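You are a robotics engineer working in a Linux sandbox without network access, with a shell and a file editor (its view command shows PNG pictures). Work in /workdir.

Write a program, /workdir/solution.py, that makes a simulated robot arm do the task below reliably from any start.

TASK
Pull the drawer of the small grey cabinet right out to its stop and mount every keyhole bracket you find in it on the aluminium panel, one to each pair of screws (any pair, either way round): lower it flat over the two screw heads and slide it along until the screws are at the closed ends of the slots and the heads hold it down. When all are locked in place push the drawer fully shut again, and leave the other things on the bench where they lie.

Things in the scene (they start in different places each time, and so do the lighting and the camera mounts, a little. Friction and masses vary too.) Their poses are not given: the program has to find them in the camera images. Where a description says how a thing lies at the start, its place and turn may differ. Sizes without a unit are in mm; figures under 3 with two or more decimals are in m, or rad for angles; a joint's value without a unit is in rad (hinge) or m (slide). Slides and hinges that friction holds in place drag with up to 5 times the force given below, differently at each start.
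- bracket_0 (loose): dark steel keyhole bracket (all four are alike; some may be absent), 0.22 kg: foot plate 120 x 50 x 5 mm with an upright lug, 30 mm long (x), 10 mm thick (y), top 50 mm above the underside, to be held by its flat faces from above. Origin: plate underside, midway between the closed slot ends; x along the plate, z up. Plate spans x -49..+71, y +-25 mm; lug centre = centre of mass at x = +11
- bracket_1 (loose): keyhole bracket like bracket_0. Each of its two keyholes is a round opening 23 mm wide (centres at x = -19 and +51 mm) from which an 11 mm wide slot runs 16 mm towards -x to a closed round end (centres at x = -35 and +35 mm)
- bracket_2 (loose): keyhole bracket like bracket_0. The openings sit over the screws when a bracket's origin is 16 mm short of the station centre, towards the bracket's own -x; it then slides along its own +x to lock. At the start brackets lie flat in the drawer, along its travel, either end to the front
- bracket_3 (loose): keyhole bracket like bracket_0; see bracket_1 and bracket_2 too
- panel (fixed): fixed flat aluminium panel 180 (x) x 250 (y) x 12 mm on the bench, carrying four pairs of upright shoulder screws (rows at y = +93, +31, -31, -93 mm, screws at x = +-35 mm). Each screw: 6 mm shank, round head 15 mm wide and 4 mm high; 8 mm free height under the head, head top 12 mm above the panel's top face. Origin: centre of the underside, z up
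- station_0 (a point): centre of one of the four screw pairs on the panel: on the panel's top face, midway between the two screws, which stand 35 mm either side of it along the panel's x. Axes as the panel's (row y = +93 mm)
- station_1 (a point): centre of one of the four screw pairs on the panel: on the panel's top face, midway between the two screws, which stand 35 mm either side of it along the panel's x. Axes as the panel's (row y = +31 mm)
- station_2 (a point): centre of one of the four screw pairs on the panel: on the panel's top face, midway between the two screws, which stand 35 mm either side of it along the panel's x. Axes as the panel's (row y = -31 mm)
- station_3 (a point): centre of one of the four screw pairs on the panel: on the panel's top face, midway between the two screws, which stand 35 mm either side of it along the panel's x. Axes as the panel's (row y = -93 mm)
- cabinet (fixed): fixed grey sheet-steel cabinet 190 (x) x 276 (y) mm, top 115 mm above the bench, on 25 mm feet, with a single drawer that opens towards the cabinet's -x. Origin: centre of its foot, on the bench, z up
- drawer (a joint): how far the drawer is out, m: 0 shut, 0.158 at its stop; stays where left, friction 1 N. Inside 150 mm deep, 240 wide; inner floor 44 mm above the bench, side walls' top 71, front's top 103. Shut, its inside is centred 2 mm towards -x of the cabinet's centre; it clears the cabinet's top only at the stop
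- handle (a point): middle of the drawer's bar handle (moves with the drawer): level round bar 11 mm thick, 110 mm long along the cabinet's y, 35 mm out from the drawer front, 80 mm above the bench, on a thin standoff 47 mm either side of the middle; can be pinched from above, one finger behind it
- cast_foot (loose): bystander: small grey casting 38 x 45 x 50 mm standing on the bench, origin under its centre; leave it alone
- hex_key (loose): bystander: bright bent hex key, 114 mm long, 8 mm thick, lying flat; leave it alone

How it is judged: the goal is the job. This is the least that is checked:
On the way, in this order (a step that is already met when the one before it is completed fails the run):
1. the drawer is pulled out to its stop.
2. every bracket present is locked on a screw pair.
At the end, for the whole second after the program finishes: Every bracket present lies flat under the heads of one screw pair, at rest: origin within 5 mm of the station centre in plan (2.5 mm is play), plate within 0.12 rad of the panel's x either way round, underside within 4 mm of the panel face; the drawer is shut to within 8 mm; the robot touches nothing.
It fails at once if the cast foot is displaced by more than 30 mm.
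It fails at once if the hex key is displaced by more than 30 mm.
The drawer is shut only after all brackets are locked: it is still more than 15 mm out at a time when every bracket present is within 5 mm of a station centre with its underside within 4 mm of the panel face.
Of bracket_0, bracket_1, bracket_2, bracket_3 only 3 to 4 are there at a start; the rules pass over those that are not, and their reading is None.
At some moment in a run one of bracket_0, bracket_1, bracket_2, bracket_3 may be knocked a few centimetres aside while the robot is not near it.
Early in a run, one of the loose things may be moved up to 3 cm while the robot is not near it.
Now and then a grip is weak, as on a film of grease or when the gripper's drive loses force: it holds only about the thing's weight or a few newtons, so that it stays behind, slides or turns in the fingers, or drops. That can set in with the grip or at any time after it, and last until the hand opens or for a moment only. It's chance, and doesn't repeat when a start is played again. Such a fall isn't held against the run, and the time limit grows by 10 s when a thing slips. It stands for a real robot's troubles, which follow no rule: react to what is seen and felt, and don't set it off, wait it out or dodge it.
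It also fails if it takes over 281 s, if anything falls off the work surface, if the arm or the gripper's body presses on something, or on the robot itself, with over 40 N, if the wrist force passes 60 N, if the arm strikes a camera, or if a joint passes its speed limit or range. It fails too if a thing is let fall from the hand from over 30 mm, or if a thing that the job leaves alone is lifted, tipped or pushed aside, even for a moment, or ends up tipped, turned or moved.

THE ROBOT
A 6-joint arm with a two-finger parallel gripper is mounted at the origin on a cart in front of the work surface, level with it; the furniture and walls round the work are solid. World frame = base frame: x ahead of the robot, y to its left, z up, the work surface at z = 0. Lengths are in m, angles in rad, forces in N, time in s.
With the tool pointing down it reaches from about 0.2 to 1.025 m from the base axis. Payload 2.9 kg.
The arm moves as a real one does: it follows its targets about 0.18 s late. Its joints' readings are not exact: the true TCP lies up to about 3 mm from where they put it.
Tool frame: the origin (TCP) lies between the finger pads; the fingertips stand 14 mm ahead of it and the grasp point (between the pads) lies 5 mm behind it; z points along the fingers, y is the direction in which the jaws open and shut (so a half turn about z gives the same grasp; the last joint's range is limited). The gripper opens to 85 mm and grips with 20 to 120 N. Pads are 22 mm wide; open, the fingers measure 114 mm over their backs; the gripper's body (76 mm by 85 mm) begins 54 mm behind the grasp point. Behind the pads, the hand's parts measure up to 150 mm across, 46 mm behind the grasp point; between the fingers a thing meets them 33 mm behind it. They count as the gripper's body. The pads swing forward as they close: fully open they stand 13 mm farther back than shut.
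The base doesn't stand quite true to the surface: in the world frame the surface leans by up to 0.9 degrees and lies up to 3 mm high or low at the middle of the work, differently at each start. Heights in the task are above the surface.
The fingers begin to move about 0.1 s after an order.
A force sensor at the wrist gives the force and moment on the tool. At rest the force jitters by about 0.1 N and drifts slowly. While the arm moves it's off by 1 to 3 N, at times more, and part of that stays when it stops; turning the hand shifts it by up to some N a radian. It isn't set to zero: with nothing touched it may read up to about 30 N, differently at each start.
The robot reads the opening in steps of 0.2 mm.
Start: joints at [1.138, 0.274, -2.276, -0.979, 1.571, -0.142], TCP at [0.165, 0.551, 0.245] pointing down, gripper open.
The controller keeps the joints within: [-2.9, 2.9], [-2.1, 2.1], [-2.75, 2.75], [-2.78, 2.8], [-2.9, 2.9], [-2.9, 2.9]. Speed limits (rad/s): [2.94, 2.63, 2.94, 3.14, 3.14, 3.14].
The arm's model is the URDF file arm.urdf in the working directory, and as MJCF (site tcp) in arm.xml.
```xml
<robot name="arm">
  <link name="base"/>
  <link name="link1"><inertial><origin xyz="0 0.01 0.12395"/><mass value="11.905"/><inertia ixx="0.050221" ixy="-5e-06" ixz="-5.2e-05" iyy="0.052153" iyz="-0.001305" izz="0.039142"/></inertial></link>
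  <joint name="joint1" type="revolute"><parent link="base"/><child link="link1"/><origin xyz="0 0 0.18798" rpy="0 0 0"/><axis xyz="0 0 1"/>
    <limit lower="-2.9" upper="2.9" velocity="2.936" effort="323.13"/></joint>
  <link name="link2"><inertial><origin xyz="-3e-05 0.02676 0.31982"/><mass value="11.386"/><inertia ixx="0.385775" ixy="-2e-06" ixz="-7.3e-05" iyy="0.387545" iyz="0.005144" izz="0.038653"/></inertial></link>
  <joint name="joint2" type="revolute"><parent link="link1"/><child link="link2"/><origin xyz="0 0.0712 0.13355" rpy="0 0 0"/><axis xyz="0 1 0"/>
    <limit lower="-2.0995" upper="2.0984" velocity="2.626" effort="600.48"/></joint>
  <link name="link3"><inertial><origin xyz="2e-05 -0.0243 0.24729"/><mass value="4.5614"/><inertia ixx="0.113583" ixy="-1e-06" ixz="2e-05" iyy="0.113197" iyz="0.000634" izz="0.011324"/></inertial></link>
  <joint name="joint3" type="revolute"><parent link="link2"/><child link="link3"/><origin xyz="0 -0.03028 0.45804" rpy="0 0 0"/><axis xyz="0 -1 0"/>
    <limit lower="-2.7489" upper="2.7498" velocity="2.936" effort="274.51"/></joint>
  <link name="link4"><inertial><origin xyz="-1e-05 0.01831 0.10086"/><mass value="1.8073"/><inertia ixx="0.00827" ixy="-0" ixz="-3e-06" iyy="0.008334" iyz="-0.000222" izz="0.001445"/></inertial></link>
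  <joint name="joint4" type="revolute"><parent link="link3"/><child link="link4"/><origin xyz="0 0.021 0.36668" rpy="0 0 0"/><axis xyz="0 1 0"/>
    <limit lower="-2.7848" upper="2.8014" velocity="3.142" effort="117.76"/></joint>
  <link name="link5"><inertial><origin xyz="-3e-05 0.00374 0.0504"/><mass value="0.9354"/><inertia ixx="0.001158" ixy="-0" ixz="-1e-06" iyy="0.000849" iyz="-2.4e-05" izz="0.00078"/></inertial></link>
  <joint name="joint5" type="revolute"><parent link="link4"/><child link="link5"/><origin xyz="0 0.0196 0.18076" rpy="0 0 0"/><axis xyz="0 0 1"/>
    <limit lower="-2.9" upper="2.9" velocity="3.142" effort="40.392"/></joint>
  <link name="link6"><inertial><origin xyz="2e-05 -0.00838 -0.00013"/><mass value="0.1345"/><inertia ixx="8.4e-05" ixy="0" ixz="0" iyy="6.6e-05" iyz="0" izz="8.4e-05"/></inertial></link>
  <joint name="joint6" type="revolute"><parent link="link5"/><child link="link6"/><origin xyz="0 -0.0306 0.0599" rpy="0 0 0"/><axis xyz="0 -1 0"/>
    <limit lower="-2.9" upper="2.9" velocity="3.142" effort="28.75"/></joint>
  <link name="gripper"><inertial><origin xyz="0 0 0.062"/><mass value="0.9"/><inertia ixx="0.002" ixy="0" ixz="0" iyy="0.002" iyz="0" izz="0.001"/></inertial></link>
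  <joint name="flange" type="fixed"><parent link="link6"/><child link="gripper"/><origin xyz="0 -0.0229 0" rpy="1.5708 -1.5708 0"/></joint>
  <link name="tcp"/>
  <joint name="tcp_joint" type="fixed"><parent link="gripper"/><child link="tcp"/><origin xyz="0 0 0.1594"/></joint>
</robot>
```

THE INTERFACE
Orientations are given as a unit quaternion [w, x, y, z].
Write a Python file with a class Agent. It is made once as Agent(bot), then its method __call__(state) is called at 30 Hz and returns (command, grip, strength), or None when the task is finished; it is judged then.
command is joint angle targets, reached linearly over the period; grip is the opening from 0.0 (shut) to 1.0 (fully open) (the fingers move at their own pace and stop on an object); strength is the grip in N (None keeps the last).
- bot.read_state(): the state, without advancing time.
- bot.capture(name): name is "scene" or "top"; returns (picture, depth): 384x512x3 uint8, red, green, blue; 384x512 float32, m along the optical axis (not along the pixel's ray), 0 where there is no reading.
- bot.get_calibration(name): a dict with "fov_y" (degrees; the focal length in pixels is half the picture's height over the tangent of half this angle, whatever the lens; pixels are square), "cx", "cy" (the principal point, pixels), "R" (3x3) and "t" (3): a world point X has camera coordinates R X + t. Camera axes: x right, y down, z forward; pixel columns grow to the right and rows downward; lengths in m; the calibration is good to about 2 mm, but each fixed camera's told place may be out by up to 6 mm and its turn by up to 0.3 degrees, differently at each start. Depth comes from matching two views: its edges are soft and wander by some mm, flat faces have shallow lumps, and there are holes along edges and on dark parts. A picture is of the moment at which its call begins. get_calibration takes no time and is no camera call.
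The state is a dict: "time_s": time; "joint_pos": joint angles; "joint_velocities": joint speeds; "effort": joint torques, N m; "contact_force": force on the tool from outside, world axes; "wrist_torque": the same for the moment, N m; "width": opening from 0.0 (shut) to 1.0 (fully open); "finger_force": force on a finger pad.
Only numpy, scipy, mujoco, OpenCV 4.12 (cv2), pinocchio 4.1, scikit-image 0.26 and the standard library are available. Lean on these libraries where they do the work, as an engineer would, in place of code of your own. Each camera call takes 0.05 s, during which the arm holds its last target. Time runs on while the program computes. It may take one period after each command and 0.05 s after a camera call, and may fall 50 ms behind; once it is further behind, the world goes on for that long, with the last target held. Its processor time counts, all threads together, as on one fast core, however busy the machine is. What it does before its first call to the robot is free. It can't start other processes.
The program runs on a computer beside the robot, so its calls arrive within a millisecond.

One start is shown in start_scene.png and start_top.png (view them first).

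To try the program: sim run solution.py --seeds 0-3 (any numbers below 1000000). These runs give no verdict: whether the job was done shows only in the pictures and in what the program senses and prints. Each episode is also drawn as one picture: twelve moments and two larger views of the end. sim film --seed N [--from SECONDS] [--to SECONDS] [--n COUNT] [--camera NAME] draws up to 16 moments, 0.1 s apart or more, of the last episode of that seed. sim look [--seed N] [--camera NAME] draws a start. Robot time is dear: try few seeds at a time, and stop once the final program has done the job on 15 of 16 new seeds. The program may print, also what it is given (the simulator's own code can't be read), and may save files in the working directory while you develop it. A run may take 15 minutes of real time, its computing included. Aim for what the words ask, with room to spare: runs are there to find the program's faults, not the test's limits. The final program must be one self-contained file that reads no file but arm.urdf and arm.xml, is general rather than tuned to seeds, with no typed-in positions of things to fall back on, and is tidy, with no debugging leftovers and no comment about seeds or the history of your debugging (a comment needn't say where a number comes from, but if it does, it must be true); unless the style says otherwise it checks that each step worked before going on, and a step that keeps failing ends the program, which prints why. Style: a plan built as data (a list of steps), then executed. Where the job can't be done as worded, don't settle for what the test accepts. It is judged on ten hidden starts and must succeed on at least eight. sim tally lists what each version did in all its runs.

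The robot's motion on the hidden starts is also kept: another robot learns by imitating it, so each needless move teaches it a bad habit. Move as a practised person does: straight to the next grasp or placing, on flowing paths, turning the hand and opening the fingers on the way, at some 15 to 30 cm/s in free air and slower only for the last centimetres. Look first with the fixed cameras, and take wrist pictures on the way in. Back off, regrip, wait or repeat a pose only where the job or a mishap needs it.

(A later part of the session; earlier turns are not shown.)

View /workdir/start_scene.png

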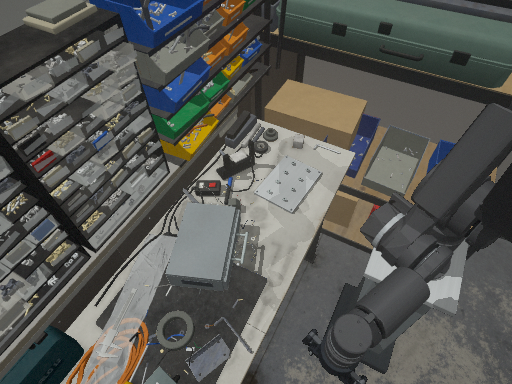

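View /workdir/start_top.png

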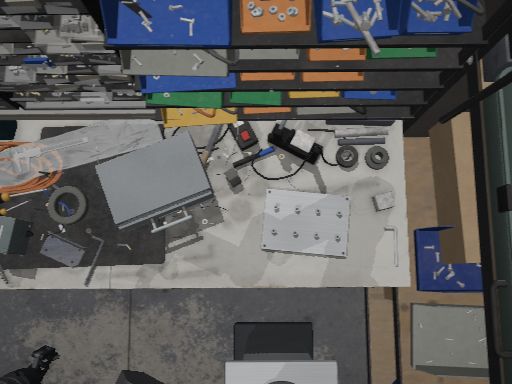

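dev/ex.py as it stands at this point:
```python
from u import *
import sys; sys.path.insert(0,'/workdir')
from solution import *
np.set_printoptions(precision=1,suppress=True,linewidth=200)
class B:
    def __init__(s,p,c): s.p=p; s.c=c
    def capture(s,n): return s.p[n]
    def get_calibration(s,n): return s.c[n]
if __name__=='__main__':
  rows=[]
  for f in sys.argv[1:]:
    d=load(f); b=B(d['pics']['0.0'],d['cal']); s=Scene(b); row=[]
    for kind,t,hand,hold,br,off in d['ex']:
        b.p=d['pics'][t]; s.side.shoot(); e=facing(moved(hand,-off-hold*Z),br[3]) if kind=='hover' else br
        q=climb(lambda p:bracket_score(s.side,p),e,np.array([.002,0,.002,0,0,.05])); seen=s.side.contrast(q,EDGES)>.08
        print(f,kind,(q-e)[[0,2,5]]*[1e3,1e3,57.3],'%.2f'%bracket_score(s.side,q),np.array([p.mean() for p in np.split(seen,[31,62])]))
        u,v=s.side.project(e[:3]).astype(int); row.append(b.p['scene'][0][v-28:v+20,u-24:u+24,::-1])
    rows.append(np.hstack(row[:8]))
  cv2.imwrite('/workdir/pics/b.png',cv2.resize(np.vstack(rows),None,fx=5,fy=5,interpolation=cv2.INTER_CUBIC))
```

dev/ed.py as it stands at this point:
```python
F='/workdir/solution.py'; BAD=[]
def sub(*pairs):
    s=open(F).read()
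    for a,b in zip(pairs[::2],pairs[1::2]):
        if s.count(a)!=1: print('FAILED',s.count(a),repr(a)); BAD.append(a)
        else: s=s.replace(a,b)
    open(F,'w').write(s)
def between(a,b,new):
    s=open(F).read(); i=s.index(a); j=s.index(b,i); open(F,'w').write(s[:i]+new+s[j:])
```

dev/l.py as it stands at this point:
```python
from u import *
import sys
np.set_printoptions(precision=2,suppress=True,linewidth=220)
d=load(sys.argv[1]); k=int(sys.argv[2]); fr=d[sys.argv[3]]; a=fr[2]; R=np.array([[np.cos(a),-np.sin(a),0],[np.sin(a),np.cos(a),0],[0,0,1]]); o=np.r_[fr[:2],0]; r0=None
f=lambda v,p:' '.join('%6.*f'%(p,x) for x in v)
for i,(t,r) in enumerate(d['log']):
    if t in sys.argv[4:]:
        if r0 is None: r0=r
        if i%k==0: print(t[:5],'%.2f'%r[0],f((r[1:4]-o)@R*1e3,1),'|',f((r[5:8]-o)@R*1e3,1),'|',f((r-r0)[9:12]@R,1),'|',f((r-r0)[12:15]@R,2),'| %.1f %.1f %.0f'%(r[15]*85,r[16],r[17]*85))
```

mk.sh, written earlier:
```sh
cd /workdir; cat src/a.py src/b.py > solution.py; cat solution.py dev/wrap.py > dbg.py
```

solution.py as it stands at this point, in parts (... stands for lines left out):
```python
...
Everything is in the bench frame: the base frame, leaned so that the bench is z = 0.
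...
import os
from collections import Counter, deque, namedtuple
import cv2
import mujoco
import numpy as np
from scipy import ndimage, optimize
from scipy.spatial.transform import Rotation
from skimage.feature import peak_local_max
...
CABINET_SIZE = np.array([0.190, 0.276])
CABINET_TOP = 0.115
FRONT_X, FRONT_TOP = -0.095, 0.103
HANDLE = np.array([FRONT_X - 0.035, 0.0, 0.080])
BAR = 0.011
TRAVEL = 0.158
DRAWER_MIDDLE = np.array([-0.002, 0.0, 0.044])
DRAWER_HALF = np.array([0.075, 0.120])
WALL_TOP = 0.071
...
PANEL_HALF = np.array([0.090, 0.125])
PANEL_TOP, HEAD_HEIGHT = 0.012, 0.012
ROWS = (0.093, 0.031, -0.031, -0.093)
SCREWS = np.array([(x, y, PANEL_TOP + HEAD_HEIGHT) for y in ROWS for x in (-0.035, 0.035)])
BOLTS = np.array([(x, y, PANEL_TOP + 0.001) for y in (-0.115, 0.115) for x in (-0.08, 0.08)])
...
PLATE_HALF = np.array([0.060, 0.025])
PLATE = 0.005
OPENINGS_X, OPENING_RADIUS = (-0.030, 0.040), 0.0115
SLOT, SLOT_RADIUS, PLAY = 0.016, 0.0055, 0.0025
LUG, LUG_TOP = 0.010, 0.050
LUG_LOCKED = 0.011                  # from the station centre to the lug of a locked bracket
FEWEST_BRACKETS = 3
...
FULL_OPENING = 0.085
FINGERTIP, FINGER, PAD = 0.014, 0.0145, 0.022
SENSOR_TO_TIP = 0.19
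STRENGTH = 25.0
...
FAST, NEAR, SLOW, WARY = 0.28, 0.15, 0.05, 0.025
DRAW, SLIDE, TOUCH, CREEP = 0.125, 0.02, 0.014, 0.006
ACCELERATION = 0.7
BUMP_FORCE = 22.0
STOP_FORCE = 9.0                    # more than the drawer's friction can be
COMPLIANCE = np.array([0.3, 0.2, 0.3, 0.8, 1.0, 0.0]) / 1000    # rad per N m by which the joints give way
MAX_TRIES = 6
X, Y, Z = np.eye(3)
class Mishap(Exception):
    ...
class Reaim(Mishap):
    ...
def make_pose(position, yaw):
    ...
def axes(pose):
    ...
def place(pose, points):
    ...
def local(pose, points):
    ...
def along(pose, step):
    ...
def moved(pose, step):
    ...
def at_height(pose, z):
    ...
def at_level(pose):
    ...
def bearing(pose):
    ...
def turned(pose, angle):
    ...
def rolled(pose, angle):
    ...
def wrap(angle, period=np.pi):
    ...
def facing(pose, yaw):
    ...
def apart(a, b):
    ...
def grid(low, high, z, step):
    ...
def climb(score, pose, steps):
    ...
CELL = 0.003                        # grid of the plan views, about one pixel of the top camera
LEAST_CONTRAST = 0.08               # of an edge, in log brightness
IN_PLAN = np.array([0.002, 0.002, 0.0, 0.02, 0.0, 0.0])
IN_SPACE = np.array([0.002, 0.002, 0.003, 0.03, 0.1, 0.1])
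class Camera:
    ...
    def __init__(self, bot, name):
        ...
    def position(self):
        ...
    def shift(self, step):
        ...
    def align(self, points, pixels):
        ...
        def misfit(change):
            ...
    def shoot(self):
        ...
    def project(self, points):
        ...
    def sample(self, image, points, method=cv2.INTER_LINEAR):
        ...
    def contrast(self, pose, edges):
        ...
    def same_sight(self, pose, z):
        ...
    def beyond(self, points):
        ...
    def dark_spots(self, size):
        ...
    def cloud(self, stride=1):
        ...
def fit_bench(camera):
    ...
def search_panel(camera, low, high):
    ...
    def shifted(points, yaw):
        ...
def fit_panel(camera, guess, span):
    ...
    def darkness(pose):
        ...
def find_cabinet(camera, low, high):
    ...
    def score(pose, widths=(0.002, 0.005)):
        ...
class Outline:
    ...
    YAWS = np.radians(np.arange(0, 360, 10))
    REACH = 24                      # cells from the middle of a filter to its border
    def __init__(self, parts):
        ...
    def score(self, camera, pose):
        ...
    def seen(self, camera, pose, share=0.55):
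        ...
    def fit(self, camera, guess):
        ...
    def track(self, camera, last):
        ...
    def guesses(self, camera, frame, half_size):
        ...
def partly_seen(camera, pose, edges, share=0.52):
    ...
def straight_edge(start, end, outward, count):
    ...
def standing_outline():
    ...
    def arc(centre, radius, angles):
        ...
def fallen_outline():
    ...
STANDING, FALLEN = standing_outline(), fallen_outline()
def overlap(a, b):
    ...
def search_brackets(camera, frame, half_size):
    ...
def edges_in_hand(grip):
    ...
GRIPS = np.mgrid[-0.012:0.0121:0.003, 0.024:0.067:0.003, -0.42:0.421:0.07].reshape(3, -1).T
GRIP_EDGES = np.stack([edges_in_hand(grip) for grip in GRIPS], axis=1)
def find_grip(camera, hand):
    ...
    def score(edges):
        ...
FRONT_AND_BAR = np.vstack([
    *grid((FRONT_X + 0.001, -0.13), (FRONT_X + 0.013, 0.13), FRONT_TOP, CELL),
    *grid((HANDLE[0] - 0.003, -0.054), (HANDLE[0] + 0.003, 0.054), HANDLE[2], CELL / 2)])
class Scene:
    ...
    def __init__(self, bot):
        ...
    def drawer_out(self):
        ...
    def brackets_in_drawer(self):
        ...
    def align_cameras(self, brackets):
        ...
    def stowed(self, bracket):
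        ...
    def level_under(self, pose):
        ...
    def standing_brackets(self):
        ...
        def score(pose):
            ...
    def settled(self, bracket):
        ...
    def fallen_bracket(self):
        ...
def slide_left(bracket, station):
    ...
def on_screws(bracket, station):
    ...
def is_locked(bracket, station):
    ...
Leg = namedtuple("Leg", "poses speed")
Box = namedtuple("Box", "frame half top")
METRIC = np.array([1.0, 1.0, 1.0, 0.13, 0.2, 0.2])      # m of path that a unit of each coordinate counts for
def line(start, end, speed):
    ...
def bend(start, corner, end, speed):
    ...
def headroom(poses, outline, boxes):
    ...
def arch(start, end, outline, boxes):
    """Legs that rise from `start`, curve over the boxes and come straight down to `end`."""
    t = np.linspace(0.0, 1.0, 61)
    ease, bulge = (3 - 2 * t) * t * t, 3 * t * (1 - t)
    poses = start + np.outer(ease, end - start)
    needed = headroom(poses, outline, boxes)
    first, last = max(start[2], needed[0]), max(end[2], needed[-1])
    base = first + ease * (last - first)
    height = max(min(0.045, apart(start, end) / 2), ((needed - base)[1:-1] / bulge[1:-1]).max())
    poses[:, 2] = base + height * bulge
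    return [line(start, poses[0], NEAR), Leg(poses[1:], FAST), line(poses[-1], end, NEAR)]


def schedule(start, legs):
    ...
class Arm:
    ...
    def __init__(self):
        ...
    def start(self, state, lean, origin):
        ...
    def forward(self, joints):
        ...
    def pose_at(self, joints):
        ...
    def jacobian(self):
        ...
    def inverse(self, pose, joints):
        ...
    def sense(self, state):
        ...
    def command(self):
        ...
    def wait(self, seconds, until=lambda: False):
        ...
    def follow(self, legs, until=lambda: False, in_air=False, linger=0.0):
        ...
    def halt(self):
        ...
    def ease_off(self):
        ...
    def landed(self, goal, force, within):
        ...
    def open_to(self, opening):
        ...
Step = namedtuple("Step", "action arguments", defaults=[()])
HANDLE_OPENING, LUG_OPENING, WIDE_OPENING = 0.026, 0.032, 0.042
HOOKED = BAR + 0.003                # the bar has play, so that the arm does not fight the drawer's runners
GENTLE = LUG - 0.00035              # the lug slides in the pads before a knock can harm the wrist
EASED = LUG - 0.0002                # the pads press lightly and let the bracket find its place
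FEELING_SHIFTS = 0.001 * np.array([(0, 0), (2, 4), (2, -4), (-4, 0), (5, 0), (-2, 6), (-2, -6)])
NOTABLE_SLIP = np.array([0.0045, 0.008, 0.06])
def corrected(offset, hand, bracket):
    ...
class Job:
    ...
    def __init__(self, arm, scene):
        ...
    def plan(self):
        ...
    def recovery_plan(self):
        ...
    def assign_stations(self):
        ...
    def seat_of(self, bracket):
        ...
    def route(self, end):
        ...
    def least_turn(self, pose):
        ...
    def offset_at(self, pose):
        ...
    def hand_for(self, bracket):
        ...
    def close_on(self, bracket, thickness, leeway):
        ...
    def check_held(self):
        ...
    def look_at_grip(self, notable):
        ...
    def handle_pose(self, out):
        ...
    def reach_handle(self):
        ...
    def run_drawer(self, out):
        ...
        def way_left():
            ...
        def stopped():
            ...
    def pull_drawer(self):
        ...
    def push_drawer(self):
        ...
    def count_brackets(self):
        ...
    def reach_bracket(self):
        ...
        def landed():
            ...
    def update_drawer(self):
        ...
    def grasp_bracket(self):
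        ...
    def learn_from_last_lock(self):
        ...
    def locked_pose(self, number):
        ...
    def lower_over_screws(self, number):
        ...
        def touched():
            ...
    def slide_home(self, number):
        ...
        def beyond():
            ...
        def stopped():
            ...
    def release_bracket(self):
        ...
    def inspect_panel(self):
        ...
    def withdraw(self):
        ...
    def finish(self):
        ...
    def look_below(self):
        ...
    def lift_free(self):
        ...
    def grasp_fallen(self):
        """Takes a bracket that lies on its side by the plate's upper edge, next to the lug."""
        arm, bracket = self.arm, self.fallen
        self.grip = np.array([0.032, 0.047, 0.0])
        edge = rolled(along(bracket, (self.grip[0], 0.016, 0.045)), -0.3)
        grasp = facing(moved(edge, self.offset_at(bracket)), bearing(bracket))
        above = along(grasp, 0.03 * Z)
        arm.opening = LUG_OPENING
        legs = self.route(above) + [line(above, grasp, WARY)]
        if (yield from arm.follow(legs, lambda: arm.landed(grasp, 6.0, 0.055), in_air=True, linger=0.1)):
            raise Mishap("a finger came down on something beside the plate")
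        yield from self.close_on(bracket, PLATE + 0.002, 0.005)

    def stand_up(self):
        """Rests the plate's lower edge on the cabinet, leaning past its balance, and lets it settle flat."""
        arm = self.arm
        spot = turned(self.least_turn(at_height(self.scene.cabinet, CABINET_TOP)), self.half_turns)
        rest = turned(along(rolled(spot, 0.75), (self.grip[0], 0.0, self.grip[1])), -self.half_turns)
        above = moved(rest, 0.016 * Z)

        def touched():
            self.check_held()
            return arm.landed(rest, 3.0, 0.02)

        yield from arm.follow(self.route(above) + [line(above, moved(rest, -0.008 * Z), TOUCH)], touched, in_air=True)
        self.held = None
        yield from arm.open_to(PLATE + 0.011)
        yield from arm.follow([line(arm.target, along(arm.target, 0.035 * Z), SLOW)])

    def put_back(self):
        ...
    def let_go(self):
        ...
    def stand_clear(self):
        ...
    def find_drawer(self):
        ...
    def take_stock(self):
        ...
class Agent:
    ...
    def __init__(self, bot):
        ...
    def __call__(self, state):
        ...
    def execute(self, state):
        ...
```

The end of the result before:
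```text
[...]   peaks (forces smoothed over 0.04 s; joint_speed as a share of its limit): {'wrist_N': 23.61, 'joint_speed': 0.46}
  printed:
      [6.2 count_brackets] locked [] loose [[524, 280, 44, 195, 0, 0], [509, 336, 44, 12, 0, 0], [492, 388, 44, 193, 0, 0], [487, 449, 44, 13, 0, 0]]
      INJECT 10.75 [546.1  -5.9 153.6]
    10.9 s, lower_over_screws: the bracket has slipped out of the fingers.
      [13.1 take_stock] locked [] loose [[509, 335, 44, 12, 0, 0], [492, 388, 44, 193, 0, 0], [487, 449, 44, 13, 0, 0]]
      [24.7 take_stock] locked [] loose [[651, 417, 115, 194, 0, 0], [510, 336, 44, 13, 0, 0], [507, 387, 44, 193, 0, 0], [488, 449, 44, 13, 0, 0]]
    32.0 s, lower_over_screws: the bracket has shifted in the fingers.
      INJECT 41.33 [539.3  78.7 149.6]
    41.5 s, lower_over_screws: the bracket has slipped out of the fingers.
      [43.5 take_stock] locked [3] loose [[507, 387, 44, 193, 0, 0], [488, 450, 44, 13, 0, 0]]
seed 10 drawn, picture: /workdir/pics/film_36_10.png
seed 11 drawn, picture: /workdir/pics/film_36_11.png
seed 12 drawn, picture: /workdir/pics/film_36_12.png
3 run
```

```bash
cd /workdir/dev; python3 - <<'E'
from ex import *
np.set_printoptions(precision=2)
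for f in('d78645','d23977'):
  d=load(f); b=B(d['pics']['0.0'],d['cal']); s=Scene(b); P=np.vstack([s.top.cloud(),s.side.cloud()]); P=P[P[:,0]>.5]; print(s.cabinet)
  for z in np.arange(.14,.7,.05):
    print('%.2f'%z,np.array([np.sort(np.r_[P[(abs(P[:,2]-z-.025)<.025)&(abs(P[:,1]-y)<.05),0],[2]*9])[5] for y in np.arange(-.3,.71,.1)]))
E
cd ..; sim film --seed 12 --from 17 --to 24 --n 12 --camera scene
```

```text
[0.68 0.35 0.   0.23 0.   0.  ]
0.14 [2.   0.88 2.   0.86 2.   2.   2.   2.   0.83 2.   2.  ]
0.19 [0.8  2.   2.   0.79 0.84 2.   2.   0.8  0.81 2.   2.  ]
0.24 [2.   2.   0.8  0.77 2.   0.78 2.   0.78 0.78 0.78 0.78]
0.29 [2.   0.77 2.   0.76 0.76 0.76 0.77 0.77 0.77 0.77 0.77]
0.34 [0.75 0.75 0.75 0.75 0.73 0.73 0.73 0.78 0.78 0.78 0.79]
0.39 [0.75 0.75 0.75 0.75 0.74 0.74 0.74 0.78 0.78 0.78 0.78]
0.44 [0.75 0.75 0.75 0.75 0.74 0.74 0.75 0.78 0.78 0.78 0.78]
0.49 [0.75 0.75 0.75 0.75 0.75 0.74 0.75 0.78 0.76 0.78 0.79]
0.54 [0.75 0.75 0.75 0.75 0.74 0.74 0.74 0.78 0.77 0.78 0.78]
0.59 [0.75 0.75 0.75 0.75 0.74 0.74 0.74 0.78 0.78 0.79 0.79]
0.64 [0.76 0.76 0.75 0.76 0.73 0.73 0.74 0.77 0.77 0.79 2.  ]
0.69 [0.75 0.75 0.74 0.75 0.74 0.74 0.74 0.77 0.78 0.77 2.  ]
[0.68 0.36 0.   0.35 0.   0.  ]
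0.14 [2.   2.   2.   0.82 2.   2.   2.   2.   0.86 2.   0.85]
0.19 [2.   2.   2.   2.   0.81 0.79 0.83 0.83 2.   2.   0.81]
0.24 [2.   2.   2.   2.   0.78 0.78 0.79 0.78 0.78 0.78 0.78]
0.29 [2.   2.   2.   0.76 0.76 0.76 0.77 0.77 0.77 0.77 0.77]
0.34 [0.75 0.75 0.75 0.75 0.74 0.73 0.73 0.78 0.79 0.79 0.79]
0.39 [0.75 0.76 0.75 0.76 0.75 0.73 0.74 0.78 0.78 0.78 0.77]
0.44 [0.75 0.75 0.75 0.75 0.74 0.74 0.75 0.78 0.78 0.79 0.77]
0.49 [0.75 0.75 0.75 0.75 0.75 0.75 0.75 0.78 0.77 0.78 0.78]
0.54 [0.76 0.76 0.76 0.75 0.74 0.74 0.74 0.78 0.77 0.78 0.78]
0.59 [0.75 0.75 0.75 0.75 0.74 0.74 0.74 0.79 0.78 0.79 2.  ]
0.64 [0.76 0.76 0.75 0.76 0.73 0.73 0.74 0.78 0.78 0.78 2.  ]
0.69 [0.76 0.76 0.73 0.75 0.74 0.74 0.74 0.77 0.79 0.78 2.  ]
picture: /workdir/pics/part_0_12.png
```

View /workdir/pics/part_0_12.png

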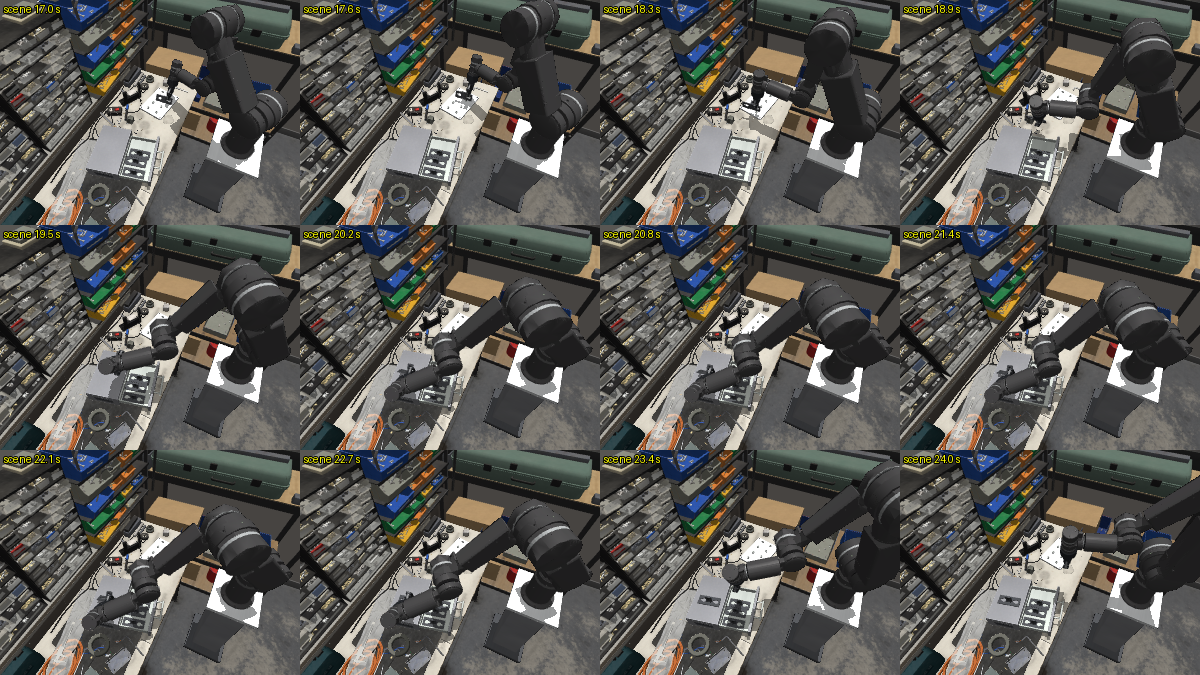

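```bash
cd /workdir/dev; cat > edit.py <<'E'
from ed import *
sub('''        self.grip = np.array([0.032, 0.047, 0.0])
''','''        self.grip = np.array([-0.032 * np.sign(np.cos(bracket[3] - bearing(bracket))), 0.047, 0.0])
''',"upper edge, next to the lug.","upper edge, on the near side of the lug.",
'''        spot = turned(self.least_turn(at_height(self.scene.cabinet, CABINET_TOP)), self.half_turns)
''','''        # This part of the top and this heading keep the leaning wrist away from the shelves behind.
        spot = place(self.scene.cabinet, (-0.01, 0.06, CABINET_TOP))
        spot = make_pose(spot, bearing(spot) - 0.38 + self.half_turns)
''')
between("    ease, bulge = ","    return [line(start, poses[0], NEAR)",'''    ease, early, late = (3 - 2 * t) * t ** 2, 3 * t * (1 - t) ** 2, 3 * (1 - t) * t ** 2
    poses = start + np.outer(ease, end - start)
    needed = headroom(poses, outline, boxes)
    first, last = max(start[2], needed[0]), max(end[2], needed[-1])
    poses[:, 2] = first + ease * (last - first) + min(0.04, apart(start, end) / 2) * (early + late)
    for hump, half in ((early, slice(1, 31)), (late, slice(31, -1))):
        poses[:, 2] += hump * max(0.0, ((needed - poses[:, 2])[half] / hump[half]).max())
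''')
assert not BAD
E
python3 edit.py && cd .. && sh dev/mk.sh && (cat dbg.py; echo 'SALT=0;DUR=.3'; cat dev/drop.py) > dbg_drop.py && sim run dbg_drop.py --seeds 9,10,12 | grep -v 'grasp_bracket\]\|drawer\]\|screws\]\|home\]'
```

```text
seed 9: stopped at 43.96 s: the force at the wrist passed 60 N (43.96 s, 0.72 s of it while the program computed)
  peaks (forces smoothed over 0.04 s; joint_speed as a share of its limit): {'wrist_N': 65.4, 'joint_speed': 0.48}
  printed:
      [6.5 count_brackets] locked [] loose [[564, 227, 44, 202, 0, 0], [544, 281, 44, 21, 0, 0], [520, 335, 44, 201, 0, 0], [501, 387, 44, 18, 0, 0]]
      INJECT 10.73 [587.9  24.1 150.3]
    10.9 s, lower_over_screws: the bracket has slipped out of the fingers.
      [13.1 take_stock] locked [] loose [[589, -36, 16, 197, -17, -5], [544, 281, 44, 21, 0, 0], [520, 335, 44, 201, 0, 0], [501, 387, 44, 18, 0, 0]]
         grip [ 0.   2.1 -3.7]
    18.5 s, lower_over_screws: the bracket has shifted in the fingers.
      INJECT 27.12 [552.  193.7 165.9]
    27.3 s, lower_over_screws: the bracket has slipped out of the fingers.
      [29.2 take_stock] locked [3] loose [[560, 113, 0, 17, 0, 0], [520, 335, 44, 202, 0, 0], [501, 387, 44, 18, 0, 0]]
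         grip [-0.1  0.9  0.6]
         grip [0.1 0.2 1.2]
      INJECT 43.62 [565.3  15.9 109. ]
    43.8 s, lower_over_screws: the bracket has slipped out of the fingers.
      r23977 {'pull_drawer': 17, 'count_brackets': 22, 'grasp_bracket': 23, 'let_go': 71, 'lift_free': 39, 'slide_home': 22, 'release_bracket': 14} q3min -2.622
seed 10: ran (86.78 s, 0.8 s of it while the program computed)
  peaks (forces smoothed over 0.04 s; joint_speed as a share of its limit): {'wrist_N': 27.08, 'joint_speed': 0.69}
  printed:
      [6.3 count_brackets] locked [] loose [[544, 235, 44, 195, 0, 0], [530, 292, 44, 15, 0, 0], [507, 406, 44, 12, 0, 0]]
    9.5 s, lower_over_screws: the bracket has slipped out of the fingers.
      INJECT 12.68 [538.3  52.8 163. ]
    12.8 s, lower_over_screws: the bracket has slipped out of the fingers.
      [14.8 take_stock] locked [] loose [[533, 31, 6, 223, -12, -4], [530, 292, 44, 15, 0, 0], [507, 406, 44, 12, 0, 0]]
         grip [-2.8 -0.2 -2.7]
      INJECT 28.39 [527.2  69.  151.2]
    28.6 s, lower_over_screws: the bracket has slipped out of the fingers.
      [30.5 take_stock] locked [2] loose [[507, 406, 44, 12, 0, 0]]
      [41.0 take_stock] locked [2] loose [[663, 384, 115, 10, 0, 0], [507, 406, 44, 12, 0, 0]]
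         grip [ 0.8  2.8 -0.5]
         grip [ 1.2 -0.1  0.2]
      INJECT 56.73 [499.8  30.7 139.7]
    56.9 s, lower_over_screws: the bracket has slipped out of the fingers.
      [59.0 take_stock] locked [2, 1] loose []
      [69.1 take_stock] locked [2, 1] loose [[663, 385, 115, 9, 0, 0]]
         grip [ 0.5  2.  -0. ]
      [85.5 inspect_panel]  2:[ 1.1 -0.1] 0deg q0.91 1:[ 1.1 -2. ] 0deg q0.92 0:[ 1.1 -1.8] -0deg q0.92
    Done: 3 brackets locked and the drawer shut.
      r78645 {'count_brackets': 25, 'lift_free': 14, 'slide_home': 25, 'release_bracket': 23, 'push_drawer': 25} q3min -2.729
seed 12: stopped at 141.65 s: the program stopped with an error, or used up its computing time (141.65 s, 3.22 s of it while the program computed)
  peaks (forces smoothed over 0.04 s; joint_speed as a share of its limit): {'wrist_N': 29.4, 'joint_speed': 0.46}
  printed:
    Traceback (most recent call last):
      File "/workdir/dbg_drop.py", line 1313, in __call__
        if r is None: s.save(); return r
                      ~~~~~~^^
      File "/workdir/dbg_drop.py", line 1306, in save
        pickle.dump(d,open('/workdir/data/r%d.pkl'%k,'wb')); P={}
        ~~~~~~~~~~~^^^^^^^^^^^^^^^^^^^^^^^^^^^^^^^^^^^^^^^^
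    OSError: [Errno 27] File too large
      [6.1 count_brackets] locked [] loose [[524, 280, 44, 195, 0, 0], [509, 336, 44, 12, 0, 0], [492, 388, 44, 193, 0, 0], [487, 449, 44, 13, 0, 0]]
      INJECT 10.77 [545.8  -3.9 150. ]
    10.9 s, lower_over_screws: the bracket has slipped out of the fingers.
      [13.1 take_stock] locked [] loose [[509, 336, 44, 12, 0, 0], [492, 388, 44, 193, 0, 0], [487, 449, 44, 13, 0, 0]]
      [23.9 take_stock] locked [] loose [[624, 473, 115, 187, 0, 0], [510, 336, 44, 13, 0, 0], [507, 387, 44, 193, 0, 0], [488, 449, 44, 13, 0, 0]]
         grip [-2.1  2.5  0.6]
      INJECT 40.08 [538.8  80.7 145.9]
    40.2 s, lower_over_screws: the bracket has slipped out of the fingers.
      [42.3 take_stock] locked [3] loose [[548, 64, 0, 354, 0, 0], [507, 387, 44, 193, 0, 0], [488, 450, 44, 13, 0, 0]]
         grip [-0.1 -0.1 -0.4]
      INJECT 55.74 [516.4 319.7 172.2]
    55.9 s, lower_over_screws: the bracket has slipped out of the fingers.
      [57.9 take_stock] locked [2, 3] loose [[488, 450, 44, 13, 0, 0]]
      [67.5 take_stock] locked [2, 3] loose [[634, 425, 115, 203, 0, 0], [489, 450, 44, 13, 0, 0]]
         grip [-0.3  1.6  1.2]
         grip [0.1 2.8 0.9]
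    78.3 s, slide_home: the bracket has not gone home.
      [80.7 take_stock] locked [2, 3] loose [[575, -70, 12, 169, 0, 0], [489, 450, 44, 13, 0, 0]]
    85.1 s, slide_home: the bracket has not gone home.
      [87.5 take_stock] locked [2, 3] loose [[576, -68, 12, 169, 0, 0], [489, 450, 44, 13, 0, 0]]
    92.1 s, slide_home: the bracket has not gone home.
      [94.4 take_stock] locked [2, 3] loose [[577, -67, 12, 169, 0, 0], [489, 450, 44, 13, 0, 0]]
    99.0 s, slide_home: the bracket has not gone home.
      [101.3 take_stock] locked [2, 3] loose [[578, -67, 12, 169, 0, 0], [489, 450, 44, 13, 0, 0]]
         grip [2.9 5.3 0.3]
         grip [ 3.2  6.6 -0.3]
    109.3 s, slide_home: the bracket has not gone home.
      [111.5 take_stock] locked [2, 3] loose [[554, -65, 24, 169, -6, 0], [489, 450, 44, 13, 0, 0]]
         grip [3.7 6.4 0.4]
      INJECT 124.29 [495.2 429.6 181.8]
    124.5 s, lower_over_screws: the bracket has slipped out of the fingers.
      [126.6 take_stock] locked [2, 1, 3] loose [[508, 356, 44, 367, 0, 0]]
         grip [-2.2  1.9 -0.8]
      [141.6 inspect_panel]  2:[ 0.6 -2.1] -0deg q0.98 1:[ 1.3 -2.6] 0deg q0.92 3:[1.9 0.4] -0deg q0.90 0:[0.8 0.3] -0deg q0.93
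    Done: 4 brackets locked and the drawer shut.
seed 9 drawn, picture: /workdir/pics/film_39_9.png
seed 10 drawn, picture: /workdir/pics/film_39_10.png
seed 12 drawn, picture: /workdir/pics/film_39_12.png
3 run
```

```bash
cd /workdir; wc -l solution.py; sim film --seed 12 --from 76 --to 112 --n 9 --camera top; python3 dev/l.py r23977 1 panel lower_over_screws let_go | tail -12;  python3 dev/l.py r23977 2 panel lift_free | head -24
```

```bash
cd /workdir; sim film --seed 12 --from 80.4 --to 111.3 --n 2 --camera top;  sim film --seed 12 --from 80.4 --to 111.3 --n 2 --camera scene; ls -t pics | head -3; python3 -c "
import cv2
a=[cv2.imread('pics/part_%d_12.png'%i) for i in(2,3)]; print(a[0].shape)"
```

```text
1260 solution.py
picture: /workdir/pics/part_1_12.png
lower 43.55    2.1   31.1   88.0 |   12.0   68.8  118.1 |   -2.2   -0.7   -0.6 |  -0.07   0.01   0.02 | 9.5 30.0 0
lower 43.58    1.9   29.4   84.6 |    9.8   62.0  113.6 |   -1.7    0.2    0.6 |  -0.07   0.04   0.01 | 9.5 29.9 10
lower 43.62    1.8   28.9   81.2 |    7.9   55.8  109.0 |   -0.6    1.1    2.0 |  -0.09   0.05   0.02 | 9.5 29.9 10
lower 43.65    1.8   28.9   77.1 |    6.5   50.1  104.6 |   -0.7   -1.0    1.5 |  -0.09   0.06   0.01 | 9.5 29.9 10
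lower 43.68    1.8   28.9   73.1 |    5.4   45.3  100.6 |   -0.3   -1.0    1.4 |  -0.10   0.06   0.02 | 9.5 29.9 10
lower 43.72    1.8   28.9   69.9 |    4.8   41.2   96.8 |   -0.9   -0.2    0.5 |  -0.11   0.05   0.02 | 9.5 29.9 10
lower 43.75    1.8   28.9   67.5 |    4.5   38.1   93.1 |    0.7   -1.0    3.2 |  -0.09   0.03   0.01 | 10.0 0.1 10
lower 43.78    1.8   28.9   65.9 |    4.4   35.7   89.6 |   -0.1   -0.9    1.8 |  -0.11   0.02   0.02 | 10.0 0.4 10
let_g 43.82    1.8   28.9   65.9 |    4.3   34.2   86.1 |    0.9   -0.3    2.6 |  -0.06   0.01   0.00 | 10.0 0.0 10
let_g 43.85    1.8   28.9   65.9 |    4.2   33.2   82.5 |    0.4    0.8    2.8 |  -0.06   0.01   0.01 | 10.0 0.0 10
let_g 43.88    1.8   28.9   65.9 |    4.0   32.6   79.1 |    0.2    1.9    3.4 |  -0.03   0.02   0.02 | 10.0 0.0 10
let_g 43.92    1.8   28.9   65.9 |    4.4   31.9   76.7 |  -10.5    6.2   71.8 |   0.46   2.06  -0.06 | 10.0 34.7 26
lift_ 17.01   12.7    9.7   52.8 |   13.1    9.5   53.1 |    0.0    0.0    0.0 |   0.00   0.00   0.00 | 9.6 24.8 10
lift_ 17.07   12.7    9.7   53.9 |   13.3    9.4   53.2 |   -1.1   -0.5   -4.7 |  -0.02   0.22  -0.03 | 9.6 24.6 10
lift_ 17.14   12.7    9.7   55.6 |   13.3    9.4   53.2 |   -0.9   -0.4   -5.4 |   0.00   0.18  -0.02 | 9.6 24.5 10
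lift_ 17.21   12.7    9.7   57.3 |   13.3    9.4   53.2 |    0.6   -0.7   -7.1 |   0.01  -0.12   0.04 | 9.6 16.7 10
lift_ 17.27   12.7    9.7   59.0 |   13.3    9.4   53.2 |    0.5   -0.7   -7.1 |   0.01  -0.11   0.04 | 9.6 16.4 10
lift_ 17.34   12.7    9.7   60.6 |   13.2    9.4   53.2 |    1.1   -1.3   -8.2 |  -0.05  -0.29   0.07 | 9.6 16.2 10
lift_ 17.41   12.7    9.7   62.3 |   13.1    9.5   53.8 |    0.2   -1.3  -14.0 |   0.26  -0.14   0.01 | 9.6 15.4 10
lift_ 17.48   12.7    9.7   64.0 |   13.8    9.2   56.1 |    0.6   -1.5  -19.5 |   0.30  -0.24   0.04 | 9.6 14.2 10
lift_ 17.54   12.7    9.7   65.6 |   13.6    9.2   57.9 |    3.7   -9.0  -50.3 |   0.12  -1.04   0.22 | 9.8 27.2 10
lift_ 17.61   12.7    9.7   67.3 |   13.5    8.6   60.7 |   -2.3  -12.1  -19.5 |  -1.80  -0.05  -0.10 | 9.8 21.9 10
lift_ 17.68   12.7    9.7   68.2 |   13.5    8.3   62.9 |    0.8   -4.8  -13.7 |  -0.51  -0.28   0.18 | 9.8 15.3 10
lift_ 33.00   28.6  148.1   38.8 |   28.7  148.5   38.1 |    1.2    2.1  -12.2 |   0.62  -0.29   0.22 | 9.5 29.5 10
lift_ 33.07   28.6  148.1   40.5 |   28.7  148.6   38.1 |    1.1    0.9  -13.3 |   0.39  -0.29   0.16 | 9.5 29.2 10
lift_ 33.13   28.6  148.1   42.1 |   28.7  148.6   38.1 |    1.0    1.1  -14.0 |   0.43  -0.29   0.14 | 9.6 23.1 10
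lift_ 33.20   28.6  148.1   43.8 |   28.7  148.6   38.1 |    1.0    0.7  -14.5 |   0.38  -0.26   0.13 | 9.6 14.3 10
lift_ 33.27   28.6  148.1   45.5 |   28.6  148.6   38.0 |    1.9    1.3  -10.2 |   0.33  -0.44   0.15 | 9.6 15.0 10
lift_ 33.33   28.6  148.1   47.1 |   28.2  148.7   38.4 |    0.5    0.2  -15.2 |   0.23  -0.19   0.08 | 9.6 13.9 10
lift_ 33.40   28.6  148.1   48.8 |   28.7  148.4   40.4 |   -0.1    2.7  -15.3 |   0.67  -0.14   0.17 | 9.6 14.8 10
lift_ 33.47   28.6  148.1   50.5 |   29.8  148.3   43.6 |   -0.4    6.3  -16.0 |   1.54  -0.10   0.21 | 9.6 16.1 10
lift_ 33.53   28.6  148.1   52.1 |   30.8  148.0   46.6 |   -0.2    9.6  -16.1 |   2.33  -0.05   0.20 | 9.6 18.0 10
lift_ 33.60   28.6  148.1   53.5 |   31.5  147.9   49.0 |    0.4   11.6  -16.4 |   2.59  -0.16   0.17 | 9.6 19.5 10
lift_ 33.67   28.6  148.1   54.0 |   31.5  147.6   50.8 |    2.0    0.8  -13.5 |   0.48  -0.37   0.01 | 9.6 13.3 10
```

```text
picture: /workdir/pics/part_2_12.png
picture: /workdir/pics/part_3_12.png
part_3_12.png
part_2_12.png
part_1_12.png
(450, 1200, 3)
```

```bash
cd /workdir; python3 -c "
import cv2,numpy as np
a,b=[cv2.imread('pics/part_%d_12.png'%i) for i in(2,3)]
r=np.vstack([np.hstack([a[190:310,290+o:430+o] for o in(0,600)]),np.hstack([b[150:270,270+o:410+o] for o in(0,600)])])
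cv2.imwrite('pics/b.png',cv2.resize(r,None,fx=5,fy=5,interpolation=cv2.INTER_CUBIC))"
```

View /workdir/pics/b.png

```bash
cd /workdir; grep -n "^class \|^# ----" solution.py; sed -n '/^# -* the job/,$p' solution.py | sed -n '150,400p'
```

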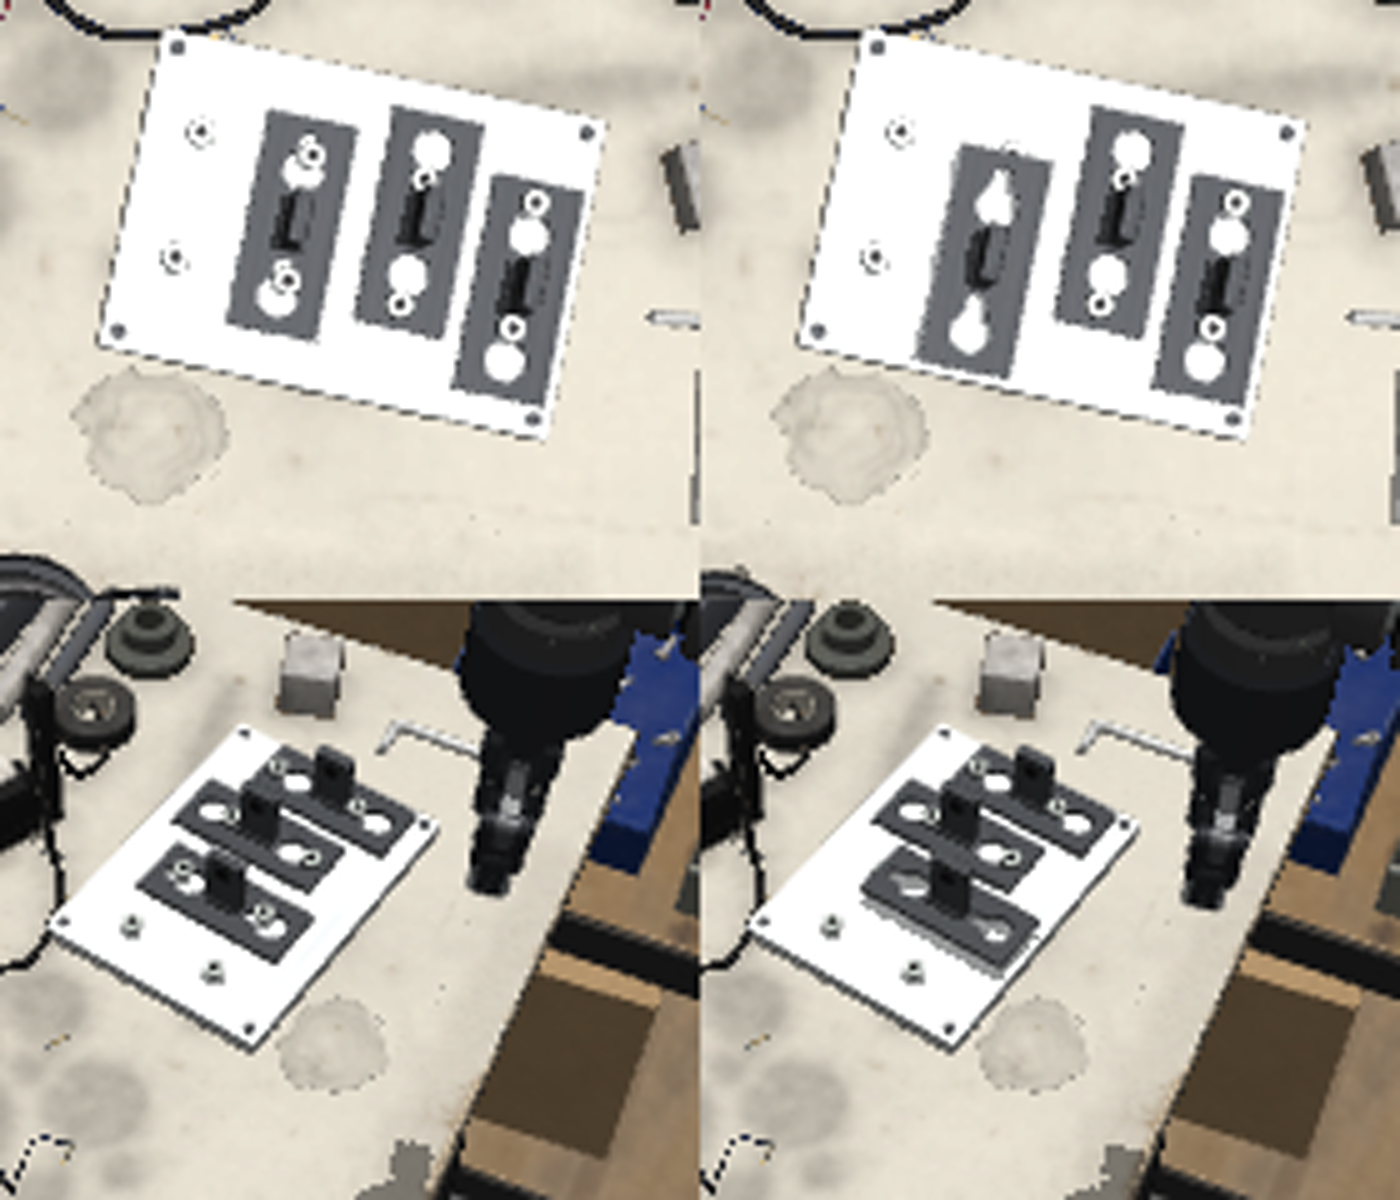

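```text
67:class Mishap(Exception):
71:class Reaim(Mishap):
75:# ---------------------------------------------------------------- geometry
156:# ---------------------------------------------------------------- vision
164:class Camera:
309:class Outline:
435:class Scene:
554:# ---------------------------------------------------------------- motion
611:class Arm:
725:# ---------------------------------------------------------------- the job
742:class Job:
1220:class Agent:

    def reach_handle(self):
        """Lowers the fingers either side of the bar, with more care while its place is known only by sight."""
        arm = self.arm
        handle = moved(self.handle_pose(self.drawer_out), 0.005 * Z)
        above = at_height(handle, FRONT_TOP + FINGERTIP + 0.008)
        arm.opening = HANDLE_OPENING
        legs = self.route(above) + [line(above, handle, SLOW if self.pulled else WARY)]
        if (yield from arm.follow(legs, lambda: arm.landed(handle, 5.0, 0.05), in_air=True, linger=0.1)):
            if self.drawer_out:
                self.drawer_lost = True
            else:
                # Only the rear finger on the bar means too far out; the moment tells which finger it was.
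                inward, sideways, _ = axes(self.scene.cabinet).T
                too_far_out = (arm.tip_moment @ sideways < 0 and arm.force @ inward > -0.5 * arm.force[2]
                               and arm.pose[2] - FINGERTIP < FRONT_TOP - 0.008)
                self.drawer_offset = self.drawer_offset + (0.006 if too_far_out else -0.006) * inward
            raise Mishap("a finger came down on the handle or the drawer front")

    def run_drawer(self, out):
        """Takes the drawer to one end of its travel, closing the fingers round the bar as it sets off."""
        arm = self.arm
        start, end = arm.target, self.handle_pose(out)
        ahead = (-1.0 if out else 1.0) * axes(self.scene.cabinet)[:, 0]
        # The shut end is the harder of the two, but by then the handle's place has been felt.
        doubt, last_speed = (0.008, TOUCH) if out else (0.002, CREEP)

        def way_left():
            return (end - arm.pose)[:3] @ ahead + (arm.width - BAR) / 2

        def stopped():
            # Closing before the hand has come out would ram a shut drawer.
            closing = apart(arm.pose, start) - 0.004 if out else 2 * apart(arm.target, start)
            arm.opening = np.clip(HANDLE_OPENING - closing, HOOKED, HANDLE_OPENING)
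            return way_left() < doubt + 0.003 and -arm.force @ ahead > STOP_FORCE

        taken_up = at_height(moved(start, 0.01 * ahead), start[2] - 0.003)
        nearly = moved(end, -min(doubt, (end - taken_up)[:3] @ ahead) * ahead)
        legs = [line(start, taken_up, SLOW if way_left() > 0.03 else last_speed), line(taken_up, nearly, DRAW),
                line(nearly, moved(end, (doubt + 0.012) * ahead), last_speed)]
        self.drawer_lost = True
        if not (yield from arm.follow(legs, stopped)):
            raise Mishap("the end of the drawer's travel was not felt")
        self.drawer_offset = self.drawer_offset - way_left() * ahead
        self.drawer_out, self.drawer_lost = out, False

    def pull_drawer(self):
        yield from self.run_drawer(TRAVEL)
        self.pulled = True

    def push_drawer(self):
        yield from self.run_drawer(0.0)
        self.shut = True
        yield from self.arm.open_to(HANDLE_OPENING - 0.004)

    def count_brackets(self):
        """Looks into the drawer while the fingers open."""
        self.arm.opening = HANDLE_OPENING
        yield
        self.scene.top.shoot()
        self.loose = self.scene.brackets_in_drawer()
        self.scene.side.shoot()
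        self.scene.align_cameras(self.loose)
        self.count = max(len(self.loose), FEWEST_BRACKETS)
        yield from self.arm.open_to(HANDLE_OPENING)
        if len(self.loose) < self.count:
            raise Mishap(f"only {len(self.loose)} brackets are to be seen in the drawer")

    # ---- mounting a bracket

    def reach_bracket(self):
        """Brings the open fingers round the next lug, with a last look at it on the way."""
        arm, scene, bracket = self.arm, self.scene, self.loose[0]
        beside_wall = 0.065 < abs(local(scene.drawer, bracket)[1]) < DRAWER_HALF[1] + 0.06
        self.grip = np.array([0.0, 0.045 if beside_wall else 0.038, 0.0])
        grasp = facing(moved(along(bracket, self.grip[1] * Z), self.offset_at(bracket)), bearing(bracket))
        above = along(grasp, (LUG_TOP + FINGERTIP + 0.006 - self.grip[1]) * Z)
        look_due = scene.stowed(bracket) and apart(arm.pose, bracket) > 0.25

        def landed():
            nonlocal look_due
            if look_due and apart(arm.pose, bracket) < 0.19:
                look_due = False
                scene.top.shoot()
                if not STANDING.seen(scene.top, bracket) or apart(STANDING.fit(scene.top, bracket), bracket) > 0.002:
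                    self.update_drawer()
                    raise Reaim("the bracket has moved")
            return arm.landed(grasp, 6.0, 0.055)

        arm.opening = WIDE_OPENING if bracket[4:].any() else LUG_OPENING
        legs = self.route(above) + [line(above, grasp, SLOW if scene.stowed(bracket) else WARY)]
        if (yield from arm.follow(legs, landed, in_air=True, linger=0.1)):
            raise Mishap("a finger came down on something beside the lug")

    def update_drawer(self):
        found = self.scene.brackets_in_drawer()
        if len(found) != len(self.loose):
            raise Mishap(f"{len(found)} brackets are to be seen in the drawer, not {len(self.loose)}")
        self.loose = found

    def grasp_bracket(self):
        """The fingers centre the lug; how far that moves the first bracket shows how far out the aim is."""
        arm, side, bracket = self.arm, self.scene.side, self.loose[0]
        learning = self.panel_offset is None and self.scene.stowed(bracket)
        arm.opening = 0.0
        yield
        if learning:
            side.shoot()
            before = STANDING.track(side, bracket)
        self.learn_from_last_lock()
        yield from self.close_on(bracket, LUG, 0.003)
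        del self.loose[0]
        if learning:
            side.shoot()
            after = STANDING.track(side, before)
            if partly_seen(side, after, STANDING.edges):
                self.drawer_offset = corrected(self.drawer_offset, arm.pose, bracket + after - before)

    def learn_from_last_lock(self):
        """The panel is in plain view now: where the last bracket lies shows where the hand really was."""
        if self.last_lock is None:
            return
        (number, hand), self.last_lock = self.last_lock, None
        self.scene.top.shoot()
        seen = STANDING.track(self.scene.top, self.locked[number])
        if STANDING.seen(self.scene.top, seen):
            self.panel_offset = corrected(self.offset_at(seen), hand, seen)

    def locked_pose(self, number):
        """Pose of the held bracket once locked on a station, turned no more than it has to be."""
        return along(turned(self.least_turn(self.scene.stations[number]), self.half_turns), LUG_LOCKED * X)

    def lower_over_screws(self, number):
        """Carries the bracket over and lowers it to the panel, feeling sideways if it lands on the heads."""
        arm = self.arm
        entry = along(self.locked_pose(number), (0.0005 - SLOT) * X)
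        look_due = apart(arm.pose, entry) > 0.11 or not self.slipped

        def touched():
            nonlocal look_due
            self.check_held()
            if look_due and apart(arm.pose, entry) < 0.11 and arm.target[2] < arm.pose[2] - 0.002:
                look_due = False
                if self.look_at_grip(NOTABLE_SLIP):
                    raise Reaim("the bracket has shifted in the fingers")
            if apart(arm.pose, seat) < 0.04:
                arm.opening = EASED if arm.pose[2] < seat[2] + HEAD_HEIGHT / 2 else GENTLE
            return arm.landed(seat, 3.0, 0.027) or arm.landed(seat, 7.0, 0.06)

        shifts = deque(FEELING_SHIFTS)
        for attempt in range(len(FEELING_SHIFTS) + 1):
            aside = axes(self.scene.panel)[:, :2] @ shifts[0]
            seat = self.hand_for(moved(entry, aside))
            above = moved(seat, (HEAD_HEIGHT + (0.007 if self.slipped or self.panel_offset is None else 0.004)) * Z)
            if attempt:
                lifted = at_height(arm.target, max(above[2], arm.target[2] + 0.005))
                above = at_height(above, lifted[2])
                legs = [line(arm.target, lifted, WARY), line(lifted, above, TOUCH)]
            else:
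                legs = self.route(above)
            legs.append(line(above, moved(seat, -0.008 * Z), TOUCH))
            felt = yield from arm.follow(legs, touched, in_air=not attempt)

            as_expected = felt and abs(arm.pose[2] - seat[2]) < HEAD_HEIGHT / 2
            shifted = not as_expected and self.look_at_grip(NOTABLE_SLIP * [1.0, 0.7, 1.0])
            height = arm.pose[2] - self.hand_for(entry)[2]
            if height < HEAD_HEIGHT / 2:
                trusted = felt and not self.slipped and self.scene.stowed(self.held)
                self.panel_offset = self.offset_at(entry) + aside + trusted * height * Z
                self.seated = True
                return
            yield from arm.ease_off()
            if not shifted:
                shifts.rotate(-1)
        raise Mishap("the keyholes would not go over the screw heads")

    def slide_home(self, number):
        """Slides the bracket until the screws are felt, or else seen, at the closed ends of the slots."""
        arm, side = self.arm, self.scene.side
        locked = self.locked_pose(number)
        ahead = axes(locked)[:, 0]
        arm.opening = EASED
        arm.target = at_height(arm.target, arm.pose[2] + 0.0012)
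        home = np.r_[self.hand_for(locked)[:2], arm.target[2:]]

        def beyond():
            return (arm.pose - home)[:3] @ ahead

        def stopped():
            rubbing = 0.5 * np.linalg.norm(np.cross(arm.force, ahead))
            return -arm.force @ ahead - rubbing > (3.5 if beyond() > -0.003 else 6.0)

        felt = yield from arm.follow([line(arm.target, moved(home, 0.012 * ahead), SLIDE)], stopped)
        self.last_lock = number, arm.pose
        locked = along(locked, PLAY * X)
        if not felt or beyond() < -0.001 or self.slipped:
            yield from arm.open_to(LUG_OPENING)
            side.shoot()
            seen = STANDING.track(side, locked)
            if not (partly_seen(side, seen, STANDING.edges) and is_locked(seen, self.scene.stations[number])):
                raise Mishap("the bracket has not gone home")
        elif self.scene.stowed(self.held):
            self.panel_offset = self.panel_offset + 0.7 * np.clip(beyond() - PLAY, -0.003, 0.003) * ahead
        self.locked[number], self.held = locked, None

    def release_bracket(self):
        """Lets go and, while the fingers open, looks where the next bracket lies now."""
        self.arm.opening = LUG_OPENING
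        yield
        if self.loose and all(map(self.scene.stowed, self.loose)):
            self.scene.top.shoot()
            self.update_drawer()
        yield from self.arm.open_to(LUG_OPENING)

    # ---- finishing

    def inspect_panel(self):
        scene = self.scene
        scene.top.shoot()
        for number, expected in self.locked.items():
            seen = STANDING.track(scene.top, expected)
            if not (STANDING.seen(scene.top, seen) and is_locked(seen, scene.stations[number])):
                raise Mishap("a mounted bracket does not look locked")
        yield
        if not self.shut and scene.brackets_in_drawer():
            raise Mishap("there is still a bracket in the drawer")

    def withdraw(self):
        """Ends above the handle, touching nothing and out of the cameras' view of the panel."""
        end = at_height(self.handle_pose(0.0), CABINET_TOP + 0.035)
        yield from self.arm.follow(self.route(end), in_air=True, linger=0.1)

    def finish(self):
        self.finished = True
        yield

    # ---- after a mishap

    def look_below(self):
        """A bracket that stayed behind can be grasped again at once, if it is seen still lying there."""
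        bracket, self.left_behind = self.left_behind, None
        side = self.scene.side
        yield from self.arm.open_to(LUG_OPENING)
        side.shoot()
        seen = STANDING.track(side, bracket)
        if apart(seen, bracket) > 0.008 or not partly_seen(side, seen, STANDING.edges):
            raise Mishap("the bracket is not where it was")
        self.loose.insert(0, seen)

    def lift_free(self):
        """Raises a stray bracket gently, first drawing it from under any screw head that is over a slot."""
```

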